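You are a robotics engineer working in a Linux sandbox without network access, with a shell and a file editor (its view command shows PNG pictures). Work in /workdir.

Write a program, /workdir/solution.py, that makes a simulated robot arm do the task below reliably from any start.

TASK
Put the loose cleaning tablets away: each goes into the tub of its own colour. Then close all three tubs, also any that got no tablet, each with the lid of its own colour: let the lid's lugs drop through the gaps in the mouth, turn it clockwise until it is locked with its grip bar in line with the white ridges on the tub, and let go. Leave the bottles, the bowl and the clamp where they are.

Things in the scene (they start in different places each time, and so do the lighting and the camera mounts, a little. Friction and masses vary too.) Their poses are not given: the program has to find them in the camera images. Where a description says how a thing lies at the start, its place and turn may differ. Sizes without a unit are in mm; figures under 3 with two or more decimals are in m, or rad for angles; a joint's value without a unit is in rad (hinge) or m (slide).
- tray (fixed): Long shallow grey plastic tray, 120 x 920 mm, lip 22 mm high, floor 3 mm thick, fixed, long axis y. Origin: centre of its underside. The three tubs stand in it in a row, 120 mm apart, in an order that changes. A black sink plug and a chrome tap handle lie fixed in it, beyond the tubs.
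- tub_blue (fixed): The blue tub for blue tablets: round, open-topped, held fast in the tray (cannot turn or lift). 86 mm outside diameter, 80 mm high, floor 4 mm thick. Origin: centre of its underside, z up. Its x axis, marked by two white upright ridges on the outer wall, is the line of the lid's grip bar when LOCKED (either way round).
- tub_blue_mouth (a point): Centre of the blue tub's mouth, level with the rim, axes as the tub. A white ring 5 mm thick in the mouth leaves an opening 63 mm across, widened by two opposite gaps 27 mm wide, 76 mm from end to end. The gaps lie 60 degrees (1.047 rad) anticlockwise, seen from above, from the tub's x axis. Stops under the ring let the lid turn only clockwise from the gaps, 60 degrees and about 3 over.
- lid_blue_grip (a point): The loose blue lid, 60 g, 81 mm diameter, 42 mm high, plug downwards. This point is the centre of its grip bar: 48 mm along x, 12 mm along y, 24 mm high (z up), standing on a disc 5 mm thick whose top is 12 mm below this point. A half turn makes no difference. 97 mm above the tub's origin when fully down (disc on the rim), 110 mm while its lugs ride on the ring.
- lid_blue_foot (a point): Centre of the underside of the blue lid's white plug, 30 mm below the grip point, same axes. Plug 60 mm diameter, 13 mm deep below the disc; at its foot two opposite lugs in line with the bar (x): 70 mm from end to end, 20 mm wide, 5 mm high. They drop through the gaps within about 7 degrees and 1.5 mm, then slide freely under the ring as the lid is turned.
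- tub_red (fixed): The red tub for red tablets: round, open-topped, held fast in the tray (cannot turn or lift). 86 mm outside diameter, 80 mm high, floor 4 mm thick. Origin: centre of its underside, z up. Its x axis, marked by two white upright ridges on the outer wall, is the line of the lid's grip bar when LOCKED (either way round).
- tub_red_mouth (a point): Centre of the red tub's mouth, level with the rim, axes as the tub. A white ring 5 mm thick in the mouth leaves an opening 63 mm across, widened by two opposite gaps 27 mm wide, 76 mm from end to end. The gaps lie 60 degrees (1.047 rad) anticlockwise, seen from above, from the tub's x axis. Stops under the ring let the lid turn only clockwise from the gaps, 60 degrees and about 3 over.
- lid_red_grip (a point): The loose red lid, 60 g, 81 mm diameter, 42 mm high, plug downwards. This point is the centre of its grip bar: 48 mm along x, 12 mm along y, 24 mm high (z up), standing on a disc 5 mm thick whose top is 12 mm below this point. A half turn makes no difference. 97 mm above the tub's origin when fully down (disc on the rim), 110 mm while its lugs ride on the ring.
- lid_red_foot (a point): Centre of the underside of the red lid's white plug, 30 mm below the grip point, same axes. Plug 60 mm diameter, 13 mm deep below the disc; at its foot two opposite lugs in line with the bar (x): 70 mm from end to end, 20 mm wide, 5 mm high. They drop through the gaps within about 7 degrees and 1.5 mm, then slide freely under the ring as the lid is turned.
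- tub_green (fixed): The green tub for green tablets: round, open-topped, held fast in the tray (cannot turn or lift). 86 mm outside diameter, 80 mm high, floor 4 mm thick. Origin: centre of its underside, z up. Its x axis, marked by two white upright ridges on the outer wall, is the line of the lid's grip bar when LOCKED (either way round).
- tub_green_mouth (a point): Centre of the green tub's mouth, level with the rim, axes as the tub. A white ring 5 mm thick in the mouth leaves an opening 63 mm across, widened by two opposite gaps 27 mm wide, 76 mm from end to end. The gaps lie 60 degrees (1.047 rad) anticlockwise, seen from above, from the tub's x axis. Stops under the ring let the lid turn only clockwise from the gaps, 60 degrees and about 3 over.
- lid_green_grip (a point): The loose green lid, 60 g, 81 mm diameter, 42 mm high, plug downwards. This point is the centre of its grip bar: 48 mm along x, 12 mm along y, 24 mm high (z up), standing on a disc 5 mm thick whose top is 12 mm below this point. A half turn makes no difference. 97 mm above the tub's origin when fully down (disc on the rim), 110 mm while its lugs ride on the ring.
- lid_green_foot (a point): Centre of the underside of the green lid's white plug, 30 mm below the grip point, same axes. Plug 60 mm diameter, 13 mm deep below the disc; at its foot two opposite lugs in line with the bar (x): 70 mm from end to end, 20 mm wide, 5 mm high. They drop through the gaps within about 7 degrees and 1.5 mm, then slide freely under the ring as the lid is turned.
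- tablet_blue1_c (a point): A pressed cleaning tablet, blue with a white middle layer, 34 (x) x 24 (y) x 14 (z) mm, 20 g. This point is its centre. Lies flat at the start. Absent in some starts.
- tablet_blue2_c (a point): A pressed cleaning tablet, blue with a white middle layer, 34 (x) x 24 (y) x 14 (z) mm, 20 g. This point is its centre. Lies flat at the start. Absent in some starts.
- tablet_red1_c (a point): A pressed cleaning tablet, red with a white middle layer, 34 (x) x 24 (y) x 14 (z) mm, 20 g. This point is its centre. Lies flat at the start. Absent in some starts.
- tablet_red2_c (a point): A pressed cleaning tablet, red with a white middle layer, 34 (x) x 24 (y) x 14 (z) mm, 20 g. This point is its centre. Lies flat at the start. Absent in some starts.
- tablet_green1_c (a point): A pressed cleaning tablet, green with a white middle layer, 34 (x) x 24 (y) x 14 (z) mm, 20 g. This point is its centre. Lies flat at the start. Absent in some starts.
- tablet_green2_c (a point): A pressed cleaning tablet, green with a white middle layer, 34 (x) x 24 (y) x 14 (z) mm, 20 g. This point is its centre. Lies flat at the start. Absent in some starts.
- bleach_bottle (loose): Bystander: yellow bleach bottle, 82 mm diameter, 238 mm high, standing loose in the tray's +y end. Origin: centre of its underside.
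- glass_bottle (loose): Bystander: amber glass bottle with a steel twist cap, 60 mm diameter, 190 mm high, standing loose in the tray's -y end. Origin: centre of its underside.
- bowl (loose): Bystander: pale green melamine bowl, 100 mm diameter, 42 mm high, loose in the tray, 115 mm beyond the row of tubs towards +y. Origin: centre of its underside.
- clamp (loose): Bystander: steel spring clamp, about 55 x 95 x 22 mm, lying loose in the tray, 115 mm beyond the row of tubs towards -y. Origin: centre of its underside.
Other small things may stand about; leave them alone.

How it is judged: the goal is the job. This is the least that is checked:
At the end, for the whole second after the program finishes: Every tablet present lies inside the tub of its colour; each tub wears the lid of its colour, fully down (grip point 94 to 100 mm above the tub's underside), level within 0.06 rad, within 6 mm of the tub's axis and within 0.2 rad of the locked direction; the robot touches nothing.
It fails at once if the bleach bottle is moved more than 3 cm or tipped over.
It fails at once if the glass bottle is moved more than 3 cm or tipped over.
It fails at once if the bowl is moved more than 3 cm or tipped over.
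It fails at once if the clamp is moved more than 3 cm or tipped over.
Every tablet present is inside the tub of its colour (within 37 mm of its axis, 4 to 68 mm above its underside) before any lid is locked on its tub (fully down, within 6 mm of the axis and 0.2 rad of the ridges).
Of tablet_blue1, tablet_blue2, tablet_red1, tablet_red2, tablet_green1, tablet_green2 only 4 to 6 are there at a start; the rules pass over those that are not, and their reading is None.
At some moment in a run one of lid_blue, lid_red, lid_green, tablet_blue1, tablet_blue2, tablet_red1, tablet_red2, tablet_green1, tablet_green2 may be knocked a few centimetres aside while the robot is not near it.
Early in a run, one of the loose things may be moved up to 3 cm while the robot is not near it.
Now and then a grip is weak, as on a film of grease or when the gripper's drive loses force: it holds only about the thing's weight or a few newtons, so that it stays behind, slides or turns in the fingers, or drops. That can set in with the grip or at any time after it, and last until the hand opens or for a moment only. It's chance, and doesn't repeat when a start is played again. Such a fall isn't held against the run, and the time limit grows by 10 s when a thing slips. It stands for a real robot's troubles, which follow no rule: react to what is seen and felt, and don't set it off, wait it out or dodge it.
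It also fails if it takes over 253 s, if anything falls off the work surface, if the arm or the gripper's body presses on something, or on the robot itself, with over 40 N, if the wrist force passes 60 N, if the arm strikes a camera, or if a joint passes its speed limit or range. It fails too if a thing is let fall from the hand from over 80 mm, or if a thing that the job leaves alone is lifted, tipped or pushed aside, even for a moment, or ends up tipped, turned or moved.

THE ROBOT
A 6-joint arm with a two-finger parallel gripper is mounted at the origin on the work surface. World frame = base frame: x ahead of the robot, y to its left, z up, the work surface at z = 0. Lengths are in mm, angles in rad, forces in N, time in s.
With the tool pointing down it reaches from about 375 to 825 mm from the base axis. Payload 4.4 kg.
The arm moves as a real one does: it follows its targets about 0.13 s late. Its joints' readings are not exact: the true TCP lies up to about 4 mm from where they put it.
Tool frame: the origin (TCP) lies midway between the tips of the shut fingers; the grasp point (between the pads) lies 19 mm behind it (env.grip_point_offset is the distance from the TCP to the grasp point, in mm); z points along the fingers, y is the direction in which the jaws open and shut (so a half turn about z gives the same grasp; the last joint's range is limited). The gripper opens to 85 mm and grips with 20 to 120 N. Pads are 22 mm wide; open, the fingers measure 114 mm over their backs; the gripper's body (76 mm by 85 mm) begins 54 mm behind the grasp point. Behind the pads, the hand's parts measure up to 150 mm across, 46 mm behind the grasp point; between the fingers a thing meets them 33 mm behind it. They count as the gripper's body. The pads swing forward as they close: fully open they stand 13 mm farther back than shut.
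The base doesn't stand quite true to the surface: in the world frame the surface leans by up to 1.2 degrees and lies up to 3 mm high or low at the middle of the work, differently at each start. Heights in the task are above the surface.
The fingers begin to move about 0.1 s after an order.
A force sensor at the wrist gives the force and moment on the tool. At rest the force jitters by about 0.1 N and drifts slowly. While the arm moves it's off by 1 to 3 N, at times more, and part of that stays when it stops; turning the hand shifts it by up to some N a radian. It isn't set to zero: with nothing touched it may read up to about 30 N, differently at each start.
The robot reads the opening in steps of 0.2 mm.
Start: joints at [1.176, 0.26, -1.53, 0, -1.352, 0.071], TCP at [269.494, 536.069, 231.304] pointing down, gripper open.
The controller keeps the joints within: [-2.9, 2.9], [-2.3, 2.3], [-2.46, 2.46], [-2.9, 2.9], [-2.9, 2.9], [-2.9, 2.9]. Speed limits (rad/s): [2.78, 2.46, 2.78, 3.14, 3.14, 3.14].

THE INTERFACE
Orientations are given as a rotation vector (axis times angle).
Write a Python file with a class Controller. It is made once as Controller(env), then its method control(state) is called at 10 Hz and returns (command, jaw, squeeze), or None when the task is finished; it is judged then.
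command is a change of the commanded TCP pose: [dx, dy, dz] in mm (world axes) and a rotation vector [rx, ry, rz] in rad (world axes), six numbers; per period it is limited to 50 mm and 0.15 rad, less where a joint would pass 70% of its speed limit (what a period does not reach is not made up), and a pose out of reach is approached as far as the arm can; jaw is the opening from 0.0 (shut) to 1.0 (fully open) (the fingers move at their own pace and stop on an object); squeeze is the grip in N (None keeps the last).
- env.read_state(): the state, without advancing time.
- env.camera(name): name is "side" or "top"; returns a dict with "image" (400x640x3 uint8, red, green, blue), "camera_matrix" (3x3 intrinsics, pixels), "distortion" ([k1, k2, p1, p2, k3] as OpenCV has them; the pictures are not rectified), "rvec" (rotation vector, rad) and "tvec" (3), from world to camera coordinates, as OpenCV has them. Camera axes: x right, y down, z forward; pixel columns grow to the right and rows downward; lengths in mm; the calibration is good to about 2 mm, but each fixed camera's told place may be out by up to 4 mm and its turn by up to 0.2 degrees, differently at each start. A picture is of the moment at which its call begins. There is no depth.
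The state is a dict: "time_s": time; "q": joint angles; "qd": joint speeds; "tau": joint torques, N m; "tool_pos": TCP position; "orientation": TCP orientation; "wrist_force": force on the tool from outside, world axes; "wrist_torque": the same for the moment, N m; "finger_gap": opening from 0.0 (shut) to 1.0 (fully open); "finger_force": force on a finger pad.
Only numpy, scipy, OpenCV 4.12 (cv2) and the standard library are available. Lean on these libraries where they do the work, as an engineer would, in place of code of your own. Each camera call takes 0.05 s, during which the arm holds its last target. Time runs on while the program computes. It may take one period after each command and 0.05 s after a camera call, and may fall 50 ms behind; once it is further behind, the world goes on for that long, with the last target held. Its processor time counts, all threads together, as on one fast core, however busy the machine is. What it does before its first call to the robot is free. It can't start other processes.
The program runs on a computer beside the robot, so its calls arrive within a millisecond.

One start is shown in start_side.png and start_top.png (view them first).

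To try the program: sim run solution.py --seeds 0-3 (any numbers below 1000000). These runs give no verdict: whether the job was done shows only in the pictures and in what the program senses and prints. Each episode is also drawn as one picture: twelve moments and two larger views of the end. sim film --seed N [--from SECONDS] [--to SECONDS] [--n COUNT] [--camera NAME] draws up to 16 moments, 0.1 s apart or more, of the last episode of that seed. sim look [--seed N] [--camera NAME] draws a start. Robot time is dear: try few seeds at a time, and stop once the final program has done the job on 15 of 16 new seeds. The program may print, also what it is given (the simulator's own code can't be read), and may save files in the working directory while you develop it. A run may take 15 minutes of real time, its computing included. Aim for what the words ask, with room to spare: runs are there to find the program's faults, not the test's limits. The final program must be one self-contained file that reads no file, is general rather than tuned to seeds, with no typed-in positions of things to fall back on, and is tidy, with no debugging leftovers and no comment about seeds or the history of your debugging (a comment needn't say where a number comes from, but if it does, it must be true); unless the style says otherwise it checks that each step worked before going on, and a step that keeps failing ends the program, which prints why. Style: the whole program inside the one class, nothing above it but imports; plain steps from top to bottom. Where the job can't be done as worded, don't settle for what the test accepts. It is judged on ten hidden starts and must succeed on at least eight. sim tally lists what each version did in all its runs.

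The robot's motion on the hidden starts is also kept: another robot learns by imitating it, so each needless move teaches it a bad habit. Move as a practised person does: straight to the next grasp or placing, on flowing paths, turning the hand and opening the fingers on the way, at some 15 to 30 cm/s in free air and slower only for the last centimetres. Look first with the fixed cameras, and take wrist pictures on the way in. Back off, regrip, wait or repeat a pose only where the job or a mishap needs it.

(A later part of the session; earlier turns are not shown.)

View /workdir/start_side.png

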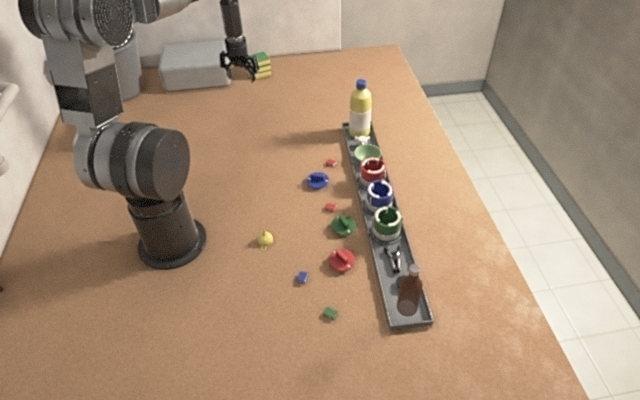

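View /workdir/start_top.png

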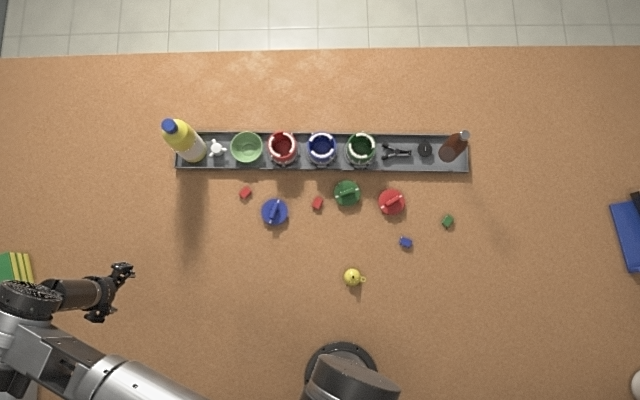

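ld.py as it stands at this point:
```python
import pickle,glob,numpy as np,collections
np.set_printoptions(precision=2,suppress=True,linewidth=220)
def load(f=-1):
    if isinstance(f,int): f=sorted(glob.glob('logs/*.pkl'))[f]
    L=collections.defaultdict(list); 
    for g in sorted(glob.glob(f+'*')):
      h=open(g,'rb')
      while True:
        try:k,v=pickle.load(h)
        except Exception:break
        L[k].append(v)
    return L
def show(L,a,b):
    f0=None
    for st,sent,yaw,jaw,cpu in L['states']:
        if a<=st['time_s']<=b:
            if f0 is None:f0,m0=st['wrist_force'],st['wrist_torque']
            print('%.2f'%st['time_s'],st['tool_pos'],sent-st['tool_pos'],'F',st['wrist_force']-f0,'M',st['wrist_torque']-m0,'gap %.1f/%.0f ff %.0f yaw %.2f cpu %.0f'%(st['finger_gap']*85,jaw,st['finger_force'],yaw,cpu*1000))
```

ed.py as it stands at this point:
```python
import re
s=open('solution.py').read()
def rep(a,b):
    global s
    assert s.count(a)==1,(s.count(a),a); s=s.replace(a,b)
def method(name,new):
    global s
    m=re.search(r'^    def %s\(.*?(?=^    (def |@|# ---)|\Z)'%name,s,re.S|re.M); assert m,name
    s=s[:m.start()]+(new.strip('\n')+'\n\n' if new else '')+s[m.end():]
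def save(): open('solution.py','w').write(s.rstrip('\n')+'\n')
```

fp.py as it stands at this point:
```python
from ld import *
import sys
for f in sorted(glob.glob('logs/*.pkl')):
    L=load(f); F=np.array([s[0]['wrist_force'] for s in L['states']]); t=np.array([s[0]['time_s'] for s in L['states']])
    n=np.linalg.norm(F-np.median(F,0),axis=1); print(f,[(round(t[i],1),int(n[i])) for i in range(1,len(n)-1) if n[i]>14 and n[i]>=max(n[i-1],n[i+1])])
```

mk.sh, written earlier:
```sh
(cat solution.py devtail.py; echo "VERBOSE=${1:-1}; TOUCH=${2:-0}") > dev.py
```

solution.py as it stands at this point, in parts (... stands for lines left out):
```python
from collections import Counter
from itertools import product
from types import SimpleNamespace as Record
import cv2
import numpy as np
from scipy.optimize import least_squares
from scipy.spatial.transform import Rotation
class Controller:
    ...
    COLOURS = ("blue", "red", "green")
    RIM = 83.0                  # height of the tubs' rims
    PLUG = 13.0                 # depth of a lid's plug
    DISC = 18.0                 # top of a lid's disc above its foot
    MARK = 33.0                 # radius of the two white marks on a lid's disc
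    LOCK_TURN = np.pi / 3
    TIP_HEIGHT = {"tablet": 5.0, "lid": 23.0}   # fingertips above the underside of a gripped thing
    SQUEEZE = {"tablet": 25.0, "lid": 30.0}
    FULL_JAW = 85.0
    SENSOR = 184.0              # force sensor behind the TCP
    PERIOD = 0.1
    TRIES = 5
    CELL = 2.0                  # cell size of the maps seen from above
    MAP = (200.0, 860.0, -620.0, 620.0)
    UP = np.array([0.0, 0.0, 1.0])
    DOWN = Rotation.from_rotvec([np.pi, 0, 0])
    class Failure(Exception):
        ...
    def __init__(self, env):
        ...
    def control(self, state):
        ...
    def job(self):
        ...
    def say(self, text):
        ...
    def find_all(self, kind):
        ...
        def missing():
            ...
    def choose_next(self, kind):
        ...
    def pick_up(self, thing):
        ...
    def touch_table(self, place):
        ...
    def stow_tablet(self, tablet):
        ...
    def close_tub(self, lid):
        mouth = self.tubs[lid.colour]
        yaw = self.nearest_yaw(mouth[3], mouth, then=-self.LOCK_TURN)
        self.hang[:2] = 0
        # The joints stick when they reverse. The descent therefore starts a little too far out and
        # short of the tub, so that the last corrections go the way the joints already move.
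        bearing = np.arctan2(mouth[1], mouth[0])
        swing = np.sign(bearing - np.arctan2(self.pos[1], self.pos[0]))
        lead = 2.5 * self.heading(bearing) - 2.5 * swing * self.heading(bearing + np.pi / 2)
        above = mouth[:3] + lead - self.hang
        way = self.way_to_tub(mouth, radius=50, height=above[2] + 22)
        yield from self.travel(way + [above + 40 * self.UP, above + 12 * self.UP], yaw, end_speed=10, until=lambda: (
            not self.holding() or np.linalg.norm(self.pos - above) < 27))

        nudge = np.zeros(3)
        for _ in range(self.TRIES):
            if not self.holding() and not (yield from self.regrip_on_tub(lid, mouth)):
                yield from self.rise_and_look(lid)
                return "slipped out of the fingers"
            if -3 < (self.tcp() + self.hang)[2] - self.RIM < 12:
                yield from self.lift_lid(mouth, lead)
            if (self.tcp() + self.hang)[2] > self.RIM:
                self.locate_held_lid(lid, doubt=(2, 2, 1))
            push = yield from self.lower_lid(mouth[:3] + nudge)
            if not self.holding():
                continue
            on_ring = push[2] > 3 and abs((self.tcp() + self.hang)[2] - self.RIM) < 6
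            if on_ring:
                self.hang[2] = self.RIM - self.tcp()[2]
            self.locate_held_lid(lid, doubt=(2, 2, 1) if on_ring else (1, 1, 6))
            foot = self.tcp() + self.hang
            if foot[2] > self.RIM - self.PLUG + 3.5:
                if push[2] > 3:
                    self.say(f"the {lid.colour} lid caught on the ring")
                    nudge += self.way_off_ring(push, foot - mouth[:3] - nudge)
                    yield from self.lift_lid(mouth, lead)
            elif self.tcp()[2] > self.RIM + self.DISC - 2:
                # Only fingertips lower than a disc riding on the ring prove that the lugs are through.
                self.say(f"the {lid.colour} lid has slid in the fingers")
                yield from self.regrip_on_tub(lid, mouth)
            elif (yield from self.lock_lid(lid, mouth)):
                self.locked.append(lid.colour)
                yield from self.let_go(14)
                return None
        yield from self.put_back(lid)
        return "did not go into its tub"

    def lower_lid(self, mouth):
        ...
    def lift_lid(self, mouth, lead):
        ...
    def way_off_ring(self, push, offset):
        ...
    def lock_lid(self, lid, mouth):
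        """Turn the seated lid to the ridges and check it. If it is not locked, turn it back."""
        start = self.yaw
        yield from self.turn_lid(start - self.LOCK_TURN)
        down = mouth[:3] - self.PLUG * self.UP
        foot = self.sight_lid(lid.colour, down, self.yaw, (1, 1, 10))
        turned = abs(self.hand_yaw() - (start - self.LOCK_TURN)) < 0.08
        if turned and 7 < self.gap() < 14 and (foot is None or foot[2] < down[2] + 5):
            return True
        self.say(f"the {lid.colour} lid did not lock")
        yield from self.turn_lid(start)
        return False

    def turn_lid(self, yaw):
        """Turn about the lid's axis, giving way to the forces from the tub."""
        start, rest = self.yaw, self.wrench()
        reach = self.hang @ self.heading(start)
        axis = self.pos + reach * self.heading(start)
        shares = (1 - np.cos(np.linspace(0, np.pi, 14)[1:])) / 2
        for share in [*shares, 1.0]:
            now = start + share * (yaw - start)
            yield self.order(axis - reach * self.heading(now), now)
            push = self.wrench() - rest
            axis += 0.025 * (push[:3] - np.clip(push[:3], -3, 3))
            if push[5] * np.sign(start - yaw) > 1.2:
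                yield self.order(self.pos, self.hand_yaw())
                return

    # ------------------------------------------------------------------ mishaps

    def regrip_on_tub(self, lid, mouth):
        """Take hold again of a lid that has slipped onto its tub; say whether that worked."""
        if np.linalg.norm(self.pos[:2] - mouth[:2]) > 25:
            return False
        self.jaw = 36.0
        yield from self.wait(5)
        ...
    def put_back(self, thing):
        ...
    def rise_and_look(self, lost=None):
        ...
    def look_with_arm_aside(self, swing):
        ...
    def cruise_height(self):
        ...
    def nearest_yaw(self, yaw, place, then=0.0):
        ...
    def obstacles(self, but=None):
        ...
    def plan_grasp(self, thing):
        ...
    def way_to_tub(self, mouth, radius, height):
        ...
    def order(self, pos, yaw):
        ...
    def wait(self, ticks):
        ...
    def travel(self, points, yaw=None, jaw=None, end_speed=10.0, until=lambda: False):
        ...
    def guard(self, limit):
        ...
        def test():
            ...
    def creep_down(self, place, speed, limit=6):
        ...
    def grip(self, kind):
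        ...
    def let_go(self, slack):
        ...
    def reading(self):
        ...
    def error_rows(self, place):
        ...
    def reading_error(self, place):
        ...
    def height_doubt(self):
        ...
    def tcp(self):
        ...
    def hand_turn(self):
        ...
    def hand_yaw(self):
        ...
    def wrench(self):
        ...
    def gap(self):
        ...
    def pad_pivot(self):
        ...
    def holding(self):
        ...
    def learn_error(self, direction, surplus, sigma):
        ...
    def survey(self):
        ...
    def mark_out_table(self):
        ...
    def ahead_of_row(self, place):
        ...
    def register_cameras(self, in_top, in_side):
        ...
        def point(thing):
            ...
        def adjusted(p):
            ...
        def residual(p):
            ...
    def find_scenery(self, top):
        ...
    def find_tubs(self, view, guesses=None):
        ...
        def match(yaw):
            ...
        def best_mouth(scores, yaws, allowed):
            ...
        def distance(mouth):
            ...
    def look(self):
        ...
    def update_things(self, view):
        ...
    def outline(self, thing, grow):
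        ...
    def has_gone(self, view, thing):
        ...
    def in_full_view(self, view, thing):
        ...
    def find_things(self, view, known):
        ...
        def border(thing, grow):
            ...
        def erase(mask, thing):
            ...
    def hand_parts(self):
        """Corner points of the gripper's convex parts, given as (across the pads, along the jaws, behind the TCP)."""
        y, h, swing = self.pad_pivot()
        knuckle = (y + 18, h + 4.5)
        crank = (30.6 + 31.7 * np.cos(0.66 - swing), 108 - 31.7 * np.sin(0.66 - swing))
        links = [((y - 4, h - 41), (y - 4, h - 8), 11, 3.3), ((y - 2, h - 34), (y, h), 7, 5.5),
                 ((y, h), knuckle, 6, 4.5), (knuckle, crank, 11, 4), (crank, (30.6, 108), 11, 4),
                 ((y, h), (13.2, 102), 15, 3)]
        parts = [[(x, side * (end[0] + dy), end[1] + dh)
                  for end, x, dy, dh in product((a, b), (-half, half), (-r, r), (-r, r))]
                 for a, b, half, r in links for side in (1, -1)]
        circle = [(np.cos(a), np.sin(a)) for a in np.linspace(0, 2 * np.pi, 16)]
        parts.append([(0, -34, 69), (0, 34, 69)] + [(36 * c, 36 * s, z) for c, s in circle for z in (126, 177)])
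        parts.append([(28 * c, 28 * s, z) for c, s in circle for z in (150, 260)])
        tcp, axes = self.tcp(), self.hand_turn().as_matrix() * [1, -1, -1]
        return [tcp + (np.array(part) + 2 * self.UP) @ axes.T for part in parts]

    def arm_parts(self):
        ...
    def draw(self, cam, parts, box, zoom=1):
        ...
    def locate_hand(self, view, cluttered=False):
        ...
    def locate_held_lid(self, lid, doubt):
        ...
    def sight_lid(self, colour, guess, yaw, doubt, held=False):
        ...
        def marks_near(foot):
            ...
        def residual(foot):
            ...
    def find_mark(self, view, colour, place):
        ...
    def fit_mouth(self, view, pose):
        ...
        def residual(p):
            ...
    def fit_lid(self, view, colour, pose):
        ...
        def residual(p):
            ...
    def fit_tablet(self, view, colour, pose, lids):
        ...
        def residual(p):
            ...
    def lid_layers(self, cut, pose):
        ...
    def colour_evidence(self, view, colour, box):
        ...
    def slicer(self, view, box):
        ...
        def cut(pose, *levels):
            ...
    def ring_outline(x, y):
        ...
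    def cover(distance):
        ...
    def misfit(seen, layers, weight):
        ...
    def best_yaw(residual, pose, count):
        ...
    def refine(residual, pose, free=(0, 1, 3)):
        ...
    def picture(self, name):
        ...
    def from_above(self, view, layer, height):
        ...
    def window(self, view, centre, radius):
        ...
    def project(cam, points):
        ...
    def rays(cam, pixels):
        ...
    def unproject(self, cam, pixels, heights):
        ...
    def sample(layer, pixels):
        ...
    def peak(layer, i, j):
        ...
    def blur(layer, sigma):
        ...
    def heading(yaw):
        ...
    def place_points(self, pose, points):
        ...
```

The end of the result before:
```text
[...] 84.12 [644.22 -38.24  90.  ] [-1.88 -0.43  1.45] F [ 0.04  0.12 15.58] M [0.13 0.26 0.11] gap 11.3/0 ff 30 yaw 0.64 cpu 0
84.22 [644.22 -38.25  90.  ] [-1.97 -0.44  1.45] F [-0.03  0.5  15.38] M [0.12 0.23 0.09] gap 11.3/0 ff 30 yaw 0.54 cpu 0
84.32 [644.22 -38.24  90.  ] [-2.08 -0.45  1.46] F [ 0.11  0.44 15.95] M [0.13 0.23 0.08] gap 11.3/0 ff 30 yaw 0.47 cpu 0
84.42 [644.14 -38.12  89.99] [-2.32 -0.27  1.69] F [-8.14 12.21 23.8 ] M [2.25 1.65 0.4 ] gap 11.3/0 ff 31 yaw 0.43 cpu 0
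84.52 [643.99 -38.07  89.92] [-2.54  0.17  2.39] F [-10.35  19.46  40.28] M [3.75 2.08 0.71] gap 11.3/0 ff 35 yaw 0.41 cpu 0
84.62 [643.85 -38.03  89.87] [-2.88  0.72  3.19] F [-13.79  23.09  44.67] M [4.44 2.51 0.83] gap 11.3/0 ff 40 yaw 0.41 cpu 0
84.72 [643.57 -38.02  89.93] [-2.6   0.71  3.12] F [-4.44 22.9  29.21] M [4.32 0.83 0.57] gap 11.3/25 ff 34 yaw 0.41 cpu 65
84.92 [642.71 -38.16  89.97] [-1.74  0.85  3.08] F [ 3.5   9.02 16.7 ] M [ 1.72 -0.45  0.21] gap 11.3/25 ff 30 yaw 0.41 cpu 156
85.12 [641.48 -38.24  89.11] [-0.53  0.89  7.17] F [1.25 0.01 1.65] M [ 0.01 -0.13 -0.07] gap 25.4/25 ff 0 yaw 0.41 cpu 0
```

```bash
cd /workdir && cat > tp.py <<'E'
from ld import *
import sys
for f in sorted(glob.glob('logs/*.pkl'))+(sorted(glob.glob('oldlogs/2222*.pkl')) if len(sys.argv)>1 else []):
    L=load(f); S=L['states']; t=np.array([s[0]['time_s'] for s in S]); y=np.array([s[2] for s in S]); W=np.array([np.r_[s[0]['wrist_force'],s[0]['wrist_torque']] for s in S])
    for tt,a in L['notes']:
        if a[0]=='lowered':
            i=np.searchsorted(t,tt)
            if i+19<len(t) and abs(y[i+15]-y[i-1])>.6:
                w=W[i:i+19]-W[i-12]
                print(f[-9:-4],'%5.1f'%tt,'xy',' '.join('%2d'%v for v in np.linalg.norm(w[:,:2],axis=1)),'| z',' '.join('%2d'%v for v in w[:,2]),'| M %.2f'%np.abs(w[:,5]).max())
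E
python3 tp.py 1
```

```text
20910  58.6 xy  0  0  0  0  0  2  2  2  3  9 15  6  3  1  0 16  0  0  0 | z  0  0  0  0  0 11 21 25 17 15 19 10  6  3  0 -8  0  0  0 | M 0.29
20910  72.0 xy  0  0  0  0  0  0  0  0  0  0  0  0  1  0  0 10  0  0  0 | z  0  0  0  0  0  0  0  0  0  0  0  0  0  0  0  0  0  0  0 | M 0.08
20910  83.2 xy  8  8  8  2  1  1  1  1  0  0  0 14 21 26 23  9  1  0  0 | z 10 10 11 13 14 15 14 14 14 13 14 22 38 43 27 15  0  0  0 | M 0.82
20909  72.1 xy  0  0  0  0  0  0  0  0  0  0  0  0  0  0  0  2  0  0  0 | z  0  0  0  0  1  0  0  0  0  0  0  0  0  0  0  0  0  0  0 | M 0.05
20909  87.4 xy  0  0  0  0  0  0  1  0  0  1  1  1  1  2  2  0  0  0  0 | z  0  0  0  0  0  0  0  0  0  3  3  3  3  4  4  3  0  0  0 | M 0.06
20909 107.8 xy  1  0  1  3  4  0  0  0  0  0  2  1  1  0  1  0  0  0  0 | z  6  4  3  0  0  0  0  0  0  0  0  0  0  0  0  0  0  0  0 | M 0.07
20909 123.5 xy  0  0  0  0  0  1  0  1  6  9 12 17 21 12  8  3  0  0  0 | z  0  0  0  0  0  0  0  0  1  5  7 12 15  9 16 16  0  0  0 | M 0.26
_7750  54.5 xy  0  0  0  0  0  0  0  1  0  0  0  1  0  0  0  0  0  0  1 | z  0  0  0  0  0  0  0  0  0  0  0  0  0  0  0  0  0  0  0 | M 0.05
_7750  64.9 xy  1  1  1  1  1  1  1  1  0  3  7 11 14 16 17 19  0  0  0 | z  5  5  5  4  5  4  4  3  1  1  2  3  4  5  6  8  0  0  0 | M 0.36
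_7750  75.8 xy  0  0  0  0  0  0  0  0  1  1  2  2  1  1  0  0  0  0  0 | z  0  0  0  0  0  0  0  0  0  0  0  0  0  0  0  0  0  0  0 | M 0.02
_7751  52.4 xy  0  0  0  0  0  0  0  0  0  0  0  3  5  6  7  7  0  0  0 | z  0  0  0  0  0  0  0  0  0  0  0  0  0  0  0  0  0  0  0 | M 0.46
_7751  62.9 xy  0  0  0  0  0  0  0  0  0  2  2  3  4  4  4  2  0  0  0 | z  0  0  0  0  0  0  0  0  0  0  0  0  0  0  0  0  0  0  0 | M 0.39
_7751  72.8 xy  0  0  0  0  0  0  0  0  1  2  1  1  2  2  2  4  0  0  0 | z  0  0  0  0  0  0  0  0  0  0  0  0  0  0  0  1  0  0  0 | M 0.50
_7753  56.2 xy  0  0  0  0  0  0  0  0  0  0  1  1  1  1  0  1  0  1  0 | z  0  0  0  0  0  0  0  0  0  0  0  1  2  1  2  7  0  0  0 | M 0.37
_7753  69.7 xy  0  0  0  0  0  0  0  1  1  0  1  1  1  2  2  0  0  0  0 | z  0  0  0  0  0  0  0  0  0  0  0  0  0  0  0  0  0  0  0 | M 0.17
_7753  80.7 xy  0  0  0  0  0  1  0  0  1  0  0  0  0  0  1  1  0  0  0 | z  0  0  0  0  0  0  0  0  0  0  0  0  0  0  0  0  0  0  0 | M 0.14
```

```bash
cd /workdir && cat > hb.py <<'E'
from ld import *
from solution import *
F=sorted(glob.glob('logs/*.pkl'))+sorted(glob.glob('oldlogs/2222*.pkl'))+sorted(glob.glob('oldlogs/221369*.pkl'))
Ls=[load(f) for f in F]
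for off in (0,1.5,2.5,3.5):
  class C(Controller):
    def hand_parts(s): return [p+off*s.UP for p in Controller.hand_parts(s)]
  R=[];T=[];E=[]
  for L in Ls:
    S=L['shots']; cur={}
    c=C(Record(camera=lambda n:cur[n],read_state=lambda:cur['st'])); cur.update(top=S[0][2],side=S[1][2],st=S[0][1]); c.survey()
    ts=np.array([s[0]['time_s'] for s in L['states']]); first=False
    for t,a in L['notes']:
        if a[0]=='hand' and t>.5:
            n,st,d,tag=min([s for s in S if s[0]=='side'],key=lambda s:abs(s[1]['time_s']-t)); cur[n]=d;cur['st']=st; c.locate_hand(c.picture(n))
        if a[0]=='touch':
            c.state=L['states'][np.searchsorted(ts,t)][0]; x=a[2][2]-c.reading_error(c.reading())[2]; T.append(x); c.learn_error(c.UP,x,.4)
        if a[0]=='grip': first=True
        if a[0]=='sight' and first and a[5] is not None:
            first=False; c.state=L['states'][np.searchsorted(ts,t)][0]; h=a[5]+a[9]-c.reading_error(c.reading()); R.append([*h,h@c.heading(a[7]+np.pi/2),a[7]])
    E.append(c.reading_error(np.array([500,0,0.])))
  R=np.array(R); J=np.c_[-np.sin(R[:,4]),np.cos(R[:,4])]; b=np.linalg.lstsq(J,R[:,3],rcond=None)[0]
  print(off,'bias',b,'rms',np.sqrt((R[:,3]**2).mean()).round(2),'z',np.median(R[:,2]).round(2),'touch',np.array(T),'e',np.mean(E,0),np.std(E,0))
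E
python3 hb.py
```

```text
0 bias [ 0.21 -1.6 ] rms 1.23 z -23.33 touch [-0.73 -1.36  0.49 -0.76 -0.21 -0.54  0.12  0.06  0.82  3.54] e [2.36 1.52 1.18] [2.02 1.73 1.32]
1.5 bias [ 0.43 -0.33] rms 0.79 z -23.37 touch [-0.05 -0.38  2.02  0.01  0.59  0.11  0.9   0.86  0.9   4.26] e [2.21 0.29 1.14] [2.02 1.76 1.35]
2.5 bias [0.54 0.48] rms 0.68 z -23.36 touch [0.55 0.15 2.53 0.68 1.19 0.48 1.56 1.66 0.89 4.73] e [ 2.11 -0.53  1.1 ] [2.03 1.73 1.37]
3.5 bias [0.52 0.84] rms 1.11 z -23.17 touch [1.1  0.81 3.11 1.26 1.83 0.91 2.09 2.19 0.95 6.02] e [ 2.07 -0.88  0.49] [2.05 1.41 1.44]
```

```bash
cd /workdir && cat > e11.py <<'E'
from ed import *
rep("(np.array(part) + 2 * self.UP)","(np.array(part) + 4 * self.UP)")
rep('''                    self.say(f"the {lid.colour} lid caught on the ring")
                    nudge += self.way_off_ring(push, foot - mouth[:3] - nudge)
                    yield from self.lift_lid(mouth, lead)
''','''                    self.say(f"the {lid.colour} lid caught on the ring")
                    if self.hang[2] < -self.TIP_HEIGHT["lid"] - 5:
                        # A lid that has slid in the fingers hangs askew; let go of, it lies level.
                        yield from self.regrip_on_tub(lid, mouth)
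                    else:
                        nudge += self.way_off_ring(push, foot - mouth[:3] - nudge)
                        yield from self.lift_lid(mouth, lead)
''')
rep('''        yield from self.turn_lid(start - self.LOCK_TURN)
''','''        yield from self.turn_lid(start - self.LOCK_TURN + 0.03)     # keeps an off-centre lug clear of its stop
''')
rep("< 0.08\n","< 0.1\n")
method('turn_lid','''
    def turn_lid(self, yaw):
        """Turn about the lid's axis, giving way to the forces from the tub and pausing while they are high."""
        start, rest = self.yaw, self.wrench()
        reach = self.hang @ self.heading(start)
        axis = self.pos + reach * self.heading(start)
        for share in (1 - np.cos(np.pi * np.minimum(np.arange(1, 15) / 13, 1))) / 2:
            now = start + share * (yaw - start)
            for _ in range(4):
                yield self.order(axis - reach * self.heading(now), now)
                push = self.wrench() - rest
                axis += 0.025 * (push[:3] - np.clip(push[:3], -3, 3))
                if push[5] * np.sign(start - yaw) > 0.9 or np.linalg.norm(push[:3]) > 35:
                    yield self.order(axis - reach * self.heading(now), self.hand_yaw())
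                    return
                if np.linalg.norm(push[:3]) < 16:
                    break
''')
save()
E
python3 e11.py; sh mk.sh 1 0; mv logs/* oldlogs/; sim run dev.py --seeds 10,16,17,18 > out.txt; grep -v -E " (hand|pick|grip) " out.txt; python3 fp.py; python3 tp.py
```

```text
seed 10: ran (62.53 s, 0.97 s of it while the program computed)
  peaks (forces smoothed over 0.04 s; joint_speed as a share of its limit): {'wrist_N': 15.08, 'joint_speed': 0.55}
  printed:
    logs/223631_31938.pkl
    0.1 survey [('lb', [498.0, -48.0]), ('tb', [503.0, 195.0]), ('tb', [378.0, -221.0]), ('lr', [406.0, -128.0]), ('tr', [447.0, 297.0]), ('lg', [533.0, 319.0]), ('tg', [538.0, -156.0])]
    6.6 touch [0.62] [2.68 1.66 0.05]
    17.2 gone [('tb', [378.4, -221.0, 0.0, 0.1])] new [('tb', [423.3, -229.9, 0.0, 0.1])]
    34.2 sight blue 2-1 [ 1.31  2.22 33.63] vs tcp [  1.13   0.22 -22.57] yaw 1.483 e [ 2.2  -0.35  0.03]
    37.0 lowered at ring [0.12 0.13 0.3 ] F [0.11 0.45 0.99] nudge [0. 0.]
    37.1 sight blue 1-1 [ -0.35  -0.95 -10.47] vs tcp [  0.69  -0.74 -21.6 ] yaw 1.478 e [ 2.19 -0.35  0.03]
    38.6 sight blue 2-2 [ -0.37  -0.17 -11.19] vs tcp [  0.39   0.05 -22.31] yaw 0.46 e [ 2.19 -0.35  0.03]
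    44.2 sight red 2-2 [ 2.95 -5.72 33.26] vs tcp [  0.9   -0.44 -22.41] yaw 0.754 e [2.37 0.33 0.  ]
    47.1 lowered at ring [0.16 0.28 0.36] F [-0.06  0.07 -0.08] nudge [0. 0.]
    47.1 sight red 1-2 [ -0.77  -1.24 -10.53] vs tcp [  0.04  -1.83 -21.46] yaw 0.751 e [2.37 0.35 0.  ]
    48.6 sight red 3--- [ -0.14   0.07 -10.49] vs tcp [  0.58  -0.54 -21.43] yaw -0.266 e [2.37 0.35 0.  ]
    55.2 sight green 2-- [-0.59  5.17 31.71] vs tcp [  0.37   0.69 -23.57] yaw -1.546 e [2.32 0.32 0.46]
    58.0 lowered at ring [0.17 0.25 0.29] F [0.39 0.21 0.84] nudge [0. 0.]
    58.1 sight green 1-- [ -0.11   0.29 -11.2 ] vs tcp [  0.21   0.76 -23.27] yaw -1.538 e [2.31 0.3  0.46]
    59.6 sight green 2-- [  0.91  -0.24 -12.14] vs tcp [  1.66   0.15 -23.82] yaw -2.555 e [2.31 0.3  0.46]
    61.1 s: done: the tablets are put away and the three lids are locked
seed 16: ran (82.14 s, 0.79 s of it while the program computed)
  peaks (forces smoothed over 0.04 s; joint_speed as a share of its limit): {'wrist_N': 20.67, 'joint_speed': 0.5}
  printed:
    logs/223634_31940.pkl
    0.1 survey [('lb', [536.0, 234.0]), ('tb', [431.0, 151.0]), ('tb', [421.0, 441.0]), ('lr', [429.0, 53.0]), ('tr', [439.0, -43.0]), ('tr', [528.0, -349.0]), ('lg', [528.0, -173.0]), ('tg', [553.0, -51.0]), ('tg', [551.0, 97.0])]
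    6.1 touch [1.36] [ 0.62 -1.39 -2.28]
    17.5 touch [-0.12] [ 1.83 -3.85 -1.96]
    52.7 sight green 3-- [ 0.72 -2.71 33.45] vs tcp [  1.14   0.32 -22.82] yaw -1.436 e [ 2.19 -3.34 -1.89]
    55.5 lowered at ring [0.17 0.   0.32] F [0.12 0.33 0.13] nudge [0. 0.]
    55.6 sight green 1-- [  0.44   0.   -11.22] vs tcp [  1.49   0.22 -22.58] yaw -1.438 e [ 2.18 -3.34 -1.89]
    57.1 sight green 11- [  1.33  -0.53 -10.4 ] vs tcp [  2.43  -0.34 -21.72] yaw -2.456 e [ 2.18 -3.34 -1.89]
    63.6 sight red 2-2 [ 1.41  0.26 33.78] vs tcp [  1.22  -2.48 -23.02] yaw 1.282 e [ 2.07 -3.03 -1.95]
    66.5 lowered at ring [ 0.23 -0.07  0.36] F [-0.65 -0.35  0.79] nudge [0. 0.]
    66.5 sight red 1-1 [ -0.46  -0.02 -10.02] vs tcp [  0.7   -3.   -21.53] yaw 1.283 e [ 2.07 -3.03 -1.95]
    68.0 sight red 1-1 [ -1.64   0.1  -13.59] vs tcp [ -0.35  -1.09 -22.65] yaw 0.265 e [ 2.07 -3.04 -1.95]
    74.6 sight blue 1-- [ 3.66 -0.44 33.81] vs tcp [  1.26  -2.7  -23.84] yaw 1.533 e [ 2.29 -3.44 -1.97]
    77.4 lowered at ring [0.06 0.3  0.44] F [-0.33  0.05  0.47] nudge [0. 0.]
    77.5 sight blue 1-- [  0.28   0.17 -12.76] vs tcp [  1.46  -2.82 -25.07] yaw 1.53 e [ 2.29 -3.44 -1.97]
    79.2 sight blue 1-- [ -1.34   0.35 -13.47] vs tcp [ -0.9   -2.44 -23.64] yaw 0.513 e [ 2.29 -3.44 -1.97]
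    80.7 s: done: the tablets are put away and the three lids are locked
seed 17: ran (71.77 s, 1.42 s of it while the program computed)
  peaks (forces smoothed over 0.04 s; joint_speed as a share of its limit): {'wrist_N': 35.45, 'joint_speed': 0.52}
  printed:
    logs/223632_31942.pkl
    0.1 survey [('lb', [387.0, 245.0]), ('tb', [436.0, -167.0]), ('tb', [369.0, -431.0]), ('lr', [525.0, -30.0]), ('tr', [432.0, 313.0]), ('lg', [364.0, -291.0]), ('tg', [527.0, 78.0])]
    7.2 touch [1.75] [-0.82  1.35  0.03]
    30.5 touch [-0.44] [-1.31 -1.98 -0.29]
    39.7 sight red 2-- [ 3.88  1.53 34.13] vs tcp [  0.65  -0.41 -23.  ] yaw 1.18 e [-0.52 -1.24  0.23]
    42.6 lowered at ring [0.21 0.38 0.26] F [0.16 0.62 0.04] nudge [0. 0.]
    42.6 sight red 1-- [  0.58  -0.75 -11.86] vs tcp [  1.35  -0.7  -23.43] yaw 1.184 e [-0.52 -1.24  0.23]
    44.1 sight red 2-- [ -1.14   0.4  -10.53] vs tcp [ -1.56   0.85 -22.17] yaw 0.167 e [-0.52 -1.24  0.23]
    50.2 sight green 2-4 [ 2.24 -0.71 34.06] vs tcp [  0.24   0.92 -22.41] yaw 0.376 e [-0.38 -0.48  0.11]
    53.0 lowered at ring [0.17 0.28 0.37] F [ 0.18 -0.4   0.4 ] nudge [0. 0.]
    53.1 sight green 1-- [ -0.49   0.41 -11.8 ] vs tcp [ -0.33   1.08 -22.74] yaw 0.374 e [-0.38 -0.47  0.11]
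    54.6 sight green 34-- [-0.44  0.2  -9.25] vs tcp [ -0.41   1.34 -20.29] yaw -0.643 e [-0.38 -0.47  0.11]
    61.7 sight blue 2-3 [ 2.23 -1.18 44.07] vs tcp [  0.34  -5.81 -15.37] yaw 1.188 e [-0.3  -0.07  0.14]
    63.0 lowered at ring [ 0.91 -1.6   7.48] F [-2.37 -8.71 35.02] nudge [0. 0.]
    63.0 sight blue 1-1 [2.41 7.38 0.7 ] vs tcp [  1.76   2.9  -22.09] yaw 1.183 e [-0.31 -0.07  0.14]
    63.0 s: the blue lid caught on the ring
    63.9 sight blue 1-2 [ 3.03  4.23 18.84] vs tcp [  2.22   3.45 -22.18] yaw 1.185 e [-0.31 -0.08  0.14]
    66.7 lowered at ring [0.26 0.22 0.68] F [-0.38  0.24  1.83] nudge [ 0.14 -0.37]
    66.7 sight blue 1-1 [  0.16  -0.   -11.87] vs tcp [  2.25   3.45 -22.52] yaw 1.184 e [-0.31 -0.09  0.13]
    68.8 sight blue 2-- [  0.34  -0.11 -14.28] vs tcp [  4.35   3.52 -24.56] yaw 0.167 e [-0.31 -0.08  0.13]
    70.4 s: done: the tablets are put away and the three lids are locked
seed 18: ran (81.73 s, 1.07 s of it while the program computed)
  peaks (forces smoothed over 0.04 s; joint_speed as a share of its limit): {'wrist_N': 20.69, 'joint_speed': 0.56}
  printed:
    logs/223632_31941.pkl
    0.1 survey [('lb', [417.0, 95.0]), ('tb', [430.0, 230.0]), ('lr', [455.0, -316.0]), ('tr', [526.0, 207.0]), ('tr', [524.0, -110.0]), ('lg', [344.0, 263.0]), ('tg', [475.0, -417.0]), ('tg', [515.0, -208.0])]
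    6.7 touch [0.04] [1.91 2.51 0.8 ]
    28.0 s: the green tablet slipped out of the fingers
    46.8 sight blue 1-1 [-0.17 -4.99 33.5 ] vs tcp [ -1.25  -3.18 -22.5 ] yaw 1.08 e [3.23 2.07 1.22]
    49.6 lowered at ring [0.17 0.31 0.31] F [-1.21 -0.31  0.33] nudge [0. 0.]
    49.7 sight blue 1-1 [  0.5    1.06 -11.95] vs tcp [ -0.8   -2.36 -22.95] yaw 1.082 e [3.24 2.09 1.22]
    51.6 sight blue -1-1 [ -1.68   0.37 -10.94] vs tcp [ -3.85  -1.11 -22.15] yaw 0.065 e [3.24 2.09 1.22]
    57.7 sight green 2-1 [-2.06  2.92 31.23] vs tcp [ -3.01  -0.98 -25.09] yaw 0.322 e [3.1  1.66 1.29]
    59.6 lowered at ring [0.18 0.29 0.01] F [-2.95 -1.13 11.62] nudge [0. 0.]
    59.6 sight green 1-1 [ 2.45  1.1  -0.92] vs tcp [ -0.77  -0.14 -25.48] yaw 0.321 e [3.1  1.66 1.3 ]
    59.6 s: the green lid caught on the ring
    60.5 sight green 1-1 [ 1.8   0.37 21.51] vs tcp [ -2.04  -1.13 -24.19] yaw 0.319 e [3.1  1.66 1.3 ]
    62.2 lowered at ring [0.14 1.07 0.29] F [-2.65 -2.16 10.47] nudge [-0.39 -0.09]
    62.2 sight green 1-1 [ 1.1   2.33 -0.58] vs tcp [ -0.79   0.21 -25.03] yaw 0.322 e [3.1  1.66 1.3 ]
    62.2 s: the green lid caught on the ring
    63.1 sight green 1-1 [ 3.64  2.83 19.7 ] vs tcp [ -0.13   0.25 -25.32] yaw 0.321 e [3.1  1.66 1.3 ]
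    65.9 lowered at ring [0.16 0.28 0.38] F [0.04 0.28 0.08] nudge [-0.58 -0.45]
    65.9 sight green 1-1 [ -1.26  -0.5  -12.22] vs tcp [ -0.88   0.01 -26.01] yaw 0.32 e [3.09 1.65 1.29]
    67.4 sight green 2--1 [  0.01   1.4  -13.6 ] vs tcp [  0.35   2.03 -27.37] yaw -0.697 e [3.09 1.65 1.29]
    73.8 sight red 1-2 [ 1.77 -1.25 32.27] vs tcp [  0.65  -0.1  -24.22] yaw 1.308 e [2.92 1.44 1.29]
    76.6 lowered at ring [0.16 0.27 0.  ] F [0.87 0.13 0.28] nudge [0. 0.]
    76.7 sight red 1-2 [-0.14 -0.81 -8.9 ] vs tcp [  0.46  -1.06 -21.6 ] yaw 1.303 e [2.92 1.44 1.29]
    77.2 lowered at ring [-0.14 -0.81 -8.9 ] F [-0.4   0.04  0.18] nudge [0. 0.]
    77.3 sight red 1-2 [ -0.24   0.5  -13.12] vs tcp [  0.87  -0.3  -22.5 ] yaw 1.304 e [2.92 1.44 1.28]
    78.8 sight red 1-1 [  0.28   0.63 -13.09] vs tcp [  0.98  -0.15 -22.47] yaw 0.286 e [2.92 1.44 1.29]
    80.3 s: done: the tablets are put away and the three lids are locked
seed 10 drawn, picture: /workdir/pics/film_58_10.png
seed 16 drawn, picture: /workdir/pics/film_58_16.png
seed 17 drawn, picture: /workdir/pics/film_58_17.png
seed 18 drawn, picture: /workdir/pics/film_58_18.png
4 run
logs/223631_31938.pkl [(np.float64(32.3), 15), (np.float64(42.1), 17)]
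logs/223632_31941.pkl [(np.float64(6.4), 16), (np.float64(44.8), 16), (np.float64(50.9), 20), (np.float64(51.1), 20), (np.float64(55.4), 17)]
logs/223632_31942.pkl [(np.float64(15.1), 14), (np.float64(21.5), 14), (np.float64(37.9), 14), (np.float64(47.8), 15), (np.float64(58.8), 14), (np.float64(63.2), 35), (np.float64(67.4), 26), (np.float64(67.8), 26)]
logs/223634_31940.pkl [(np.float64(5.7), 14), (np.float64(5.9), 14), (np.float64(30.5), 16), (np.float64(43.5), 15), (np.float64(50.7), 14), (np.float64(61.8), 17), (np.float64(68.2), 14), (np.float64(78.6), 21)]
31938  37.0 xy  0  0  0  0  0  0  0  0  0  0  0  0  0  0  0  0  0  0  0 | z  0  0  0  0  0  0  0  0  0  0  0  0  0  0  0  0  0  0  0 | M 0.41
31938  47.1 xy  0  0  0  0  1  0  0  0  0  0  0  1  0  0  0  0  0  0  0 | z  0  0  0  0  0  0  0  0  0  0  0  0  0  0  0  0  0  0  0 | M 0.43
31938  58.0 xy  0  0  0  0  0  0  0  1  0  0  0  0  0  0  0  0  0  0  0 | z  0  0  0  0  0  0  0  0  0  0  0  0  0  0  0  0  0  0  0 | M 0.36
31941  49.6 xy  1  1  1  1  0  3  8  9 12 14 17 18 20 19 20 15 11  9  7 | z  0  0  0  0  0  0 -1  0 -1  0 -1  0  0  0  0 -1  0  0  0 | M 0.16
31941  65.9 xy  0  0  0  0  0  0  0  0  1  0  1  1  3  4  5  0  0  0  0 | z  0  0  0  0  0  0  0  0  0  0  0  0  0  0  0  0  0  0  0 | M 0.16
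31941  76.6 xy  0  0  0  0  0  0  0  0  0  0  0  0  0  0  0  1  1  0  0 | z  0  0  0  0  0  0  0  0  0  0  0  0  0  0  0  0  0  0  0 | M 0.11
31941  77.2 xy  0  0  0  0  0  0  0  0  0  0  1  1  0  0  0  0  0  0  0 | z  0  0  0  0  0  0  0  0  0  0  0  0  0  0  0  0  0  0  0 | M 0.11
31942  42.6 xy  0  0  0  0  0  0  0  1  2  3  5  6  8 10 10 11  0  0  0 | z  0  0  0  0  0  0  0  1  0  0  0  0  0  0  0  0  0  0  0 | M 0.18
31942  53.0 xy  0  0  0  0  0  0  0  0  6  3  5  6  6  6  7  7  0  0  0 | z  0  0  0  0  0  0  0  0  0  0  0  0  0  0  0  0  0  0  0 | M 0.18
31942  66.7 xy  0  0  0  0  2  0  0  0  0  0  0  0  4  1  1  2  1  2  1 | z  2  2  1  1 10 26 27 27 27 27 27 22 14 11 11 10  8  6  6 | M 0.31
31940  55.5 xy  0  0  0  0  0  0  0  0  0  0  0  1  3  4  5  5  0  0  1 | z  0  0  0  0  0  0  0 -1 -2 -1 -2 -2 -2 -1 -1 -1  0  0  0 | M 0.06
31940  66.5 xy  0  0  0  0  0  0  0  0  3  6  6  9  7 11 11 10  0  0  0 | z  0  0  0  0  0  0  0  0  0  0  0  0  0  0  3 10  0  0  0 | M 0.22
31940  77.4 xy  0  0  0  0  0  0  1  0  8  8 12 13  4  1  0  1  1  0  0 | z  0  0  0  0  0  0  0  0  1  8 12 16 14 15 13 10  8  8  0 | M 0.34
```

```bash
cd /workdir && grep -A70 "seed 17: ran" out.txt | grep -A6 "pick lid blue"; cat > m5.py <<'E'
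from ld import *
import cv2,sys
from solution import *
L=load(sys.argv[1]); S=L['shots']; cur={}
c=Controller(Record(camera=lambda n:cur[n],read_state=lambda:cur['st'])); cur.update(top=S[0][2],side=S[1][2],st=S[0][1]); c.survey()
T=[]
for t,a in L['notes']:
    if a[0]=='sight' and float(sys.argv[2])<t<float(sys.argv[3]):
      for nm in('side','top'):
        n,st,d,tag=min([s for s in S if s[0]==nm],key=lambda s:abs(s[1]['time_s']-t)); cur[n]=d;cur['st']=st; v=c.picture(n)
        foot=c.reading()+a[9]-23*c.UP; b=c.window(v,foot+18*c.UP,55); im=cv2.resize(d['image'][b][...,::-1],None,fx=10,fy=10,interpolation=cv2.INTER_NEAREST)
        for e in(1,-1):
            p=foot+e*33*c.heading(a[7])+18*c.UP; o=np.array([b[1].start,b[0].start]); cv2.drawMarker(im,tuple(((c.project(v.cam,p)-o+.5)*10).astype(int)),(0,255,255),0,8)
            m=c.find_mark(v,a[1],p)
            if m: cv2.circle(im,tuple(((m[0]-o+.5)*10).astype(int)),8,(0,0,255))
        T.append(cv2.resize(im,(390,390)))
while len(T)%4:T.append(T[0]*0)
cv2.imwrite('a.png',np.vstack([np.hstack(T[i:i+4]) for i in range(0,len(T),4)]))
E
python3 m5.py logs/223632_31942.pkl 60 70
```

View /workdir/a.png

```text
    54.9 pick lid blue [387.38 244.82   0.     1.96] room 12 open 36
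    57.4 hand [395.93 245.47 119.97] [ 0.16 -0.59] e [-0.75  1.04 -0.04]
    58.8 grip lid 11.2 34 [387.55 245.18  23.62] [0.17 0.35 0.62]
    61.7 sight blue 2-3 [ 2.23 -1.18 44.07] vs tcp [  0.34  -5.81 -15.37] yaw 1.188 e [-0.3  -0.07  0.14]
    63.0 lowered at ring [ 0.91 -1.6   7.48] F [-2.37 -8.71 35.02] nudge [0. 0.]
    63.0 sight blue 1-1 [2.41 7.38 0.7 ] vs tcp [  1.76   2.9  -22.09] yaw 1.183 e [-0.31 -0.07  0.14]
    63.0 s: the blue lid caught on the ring
```

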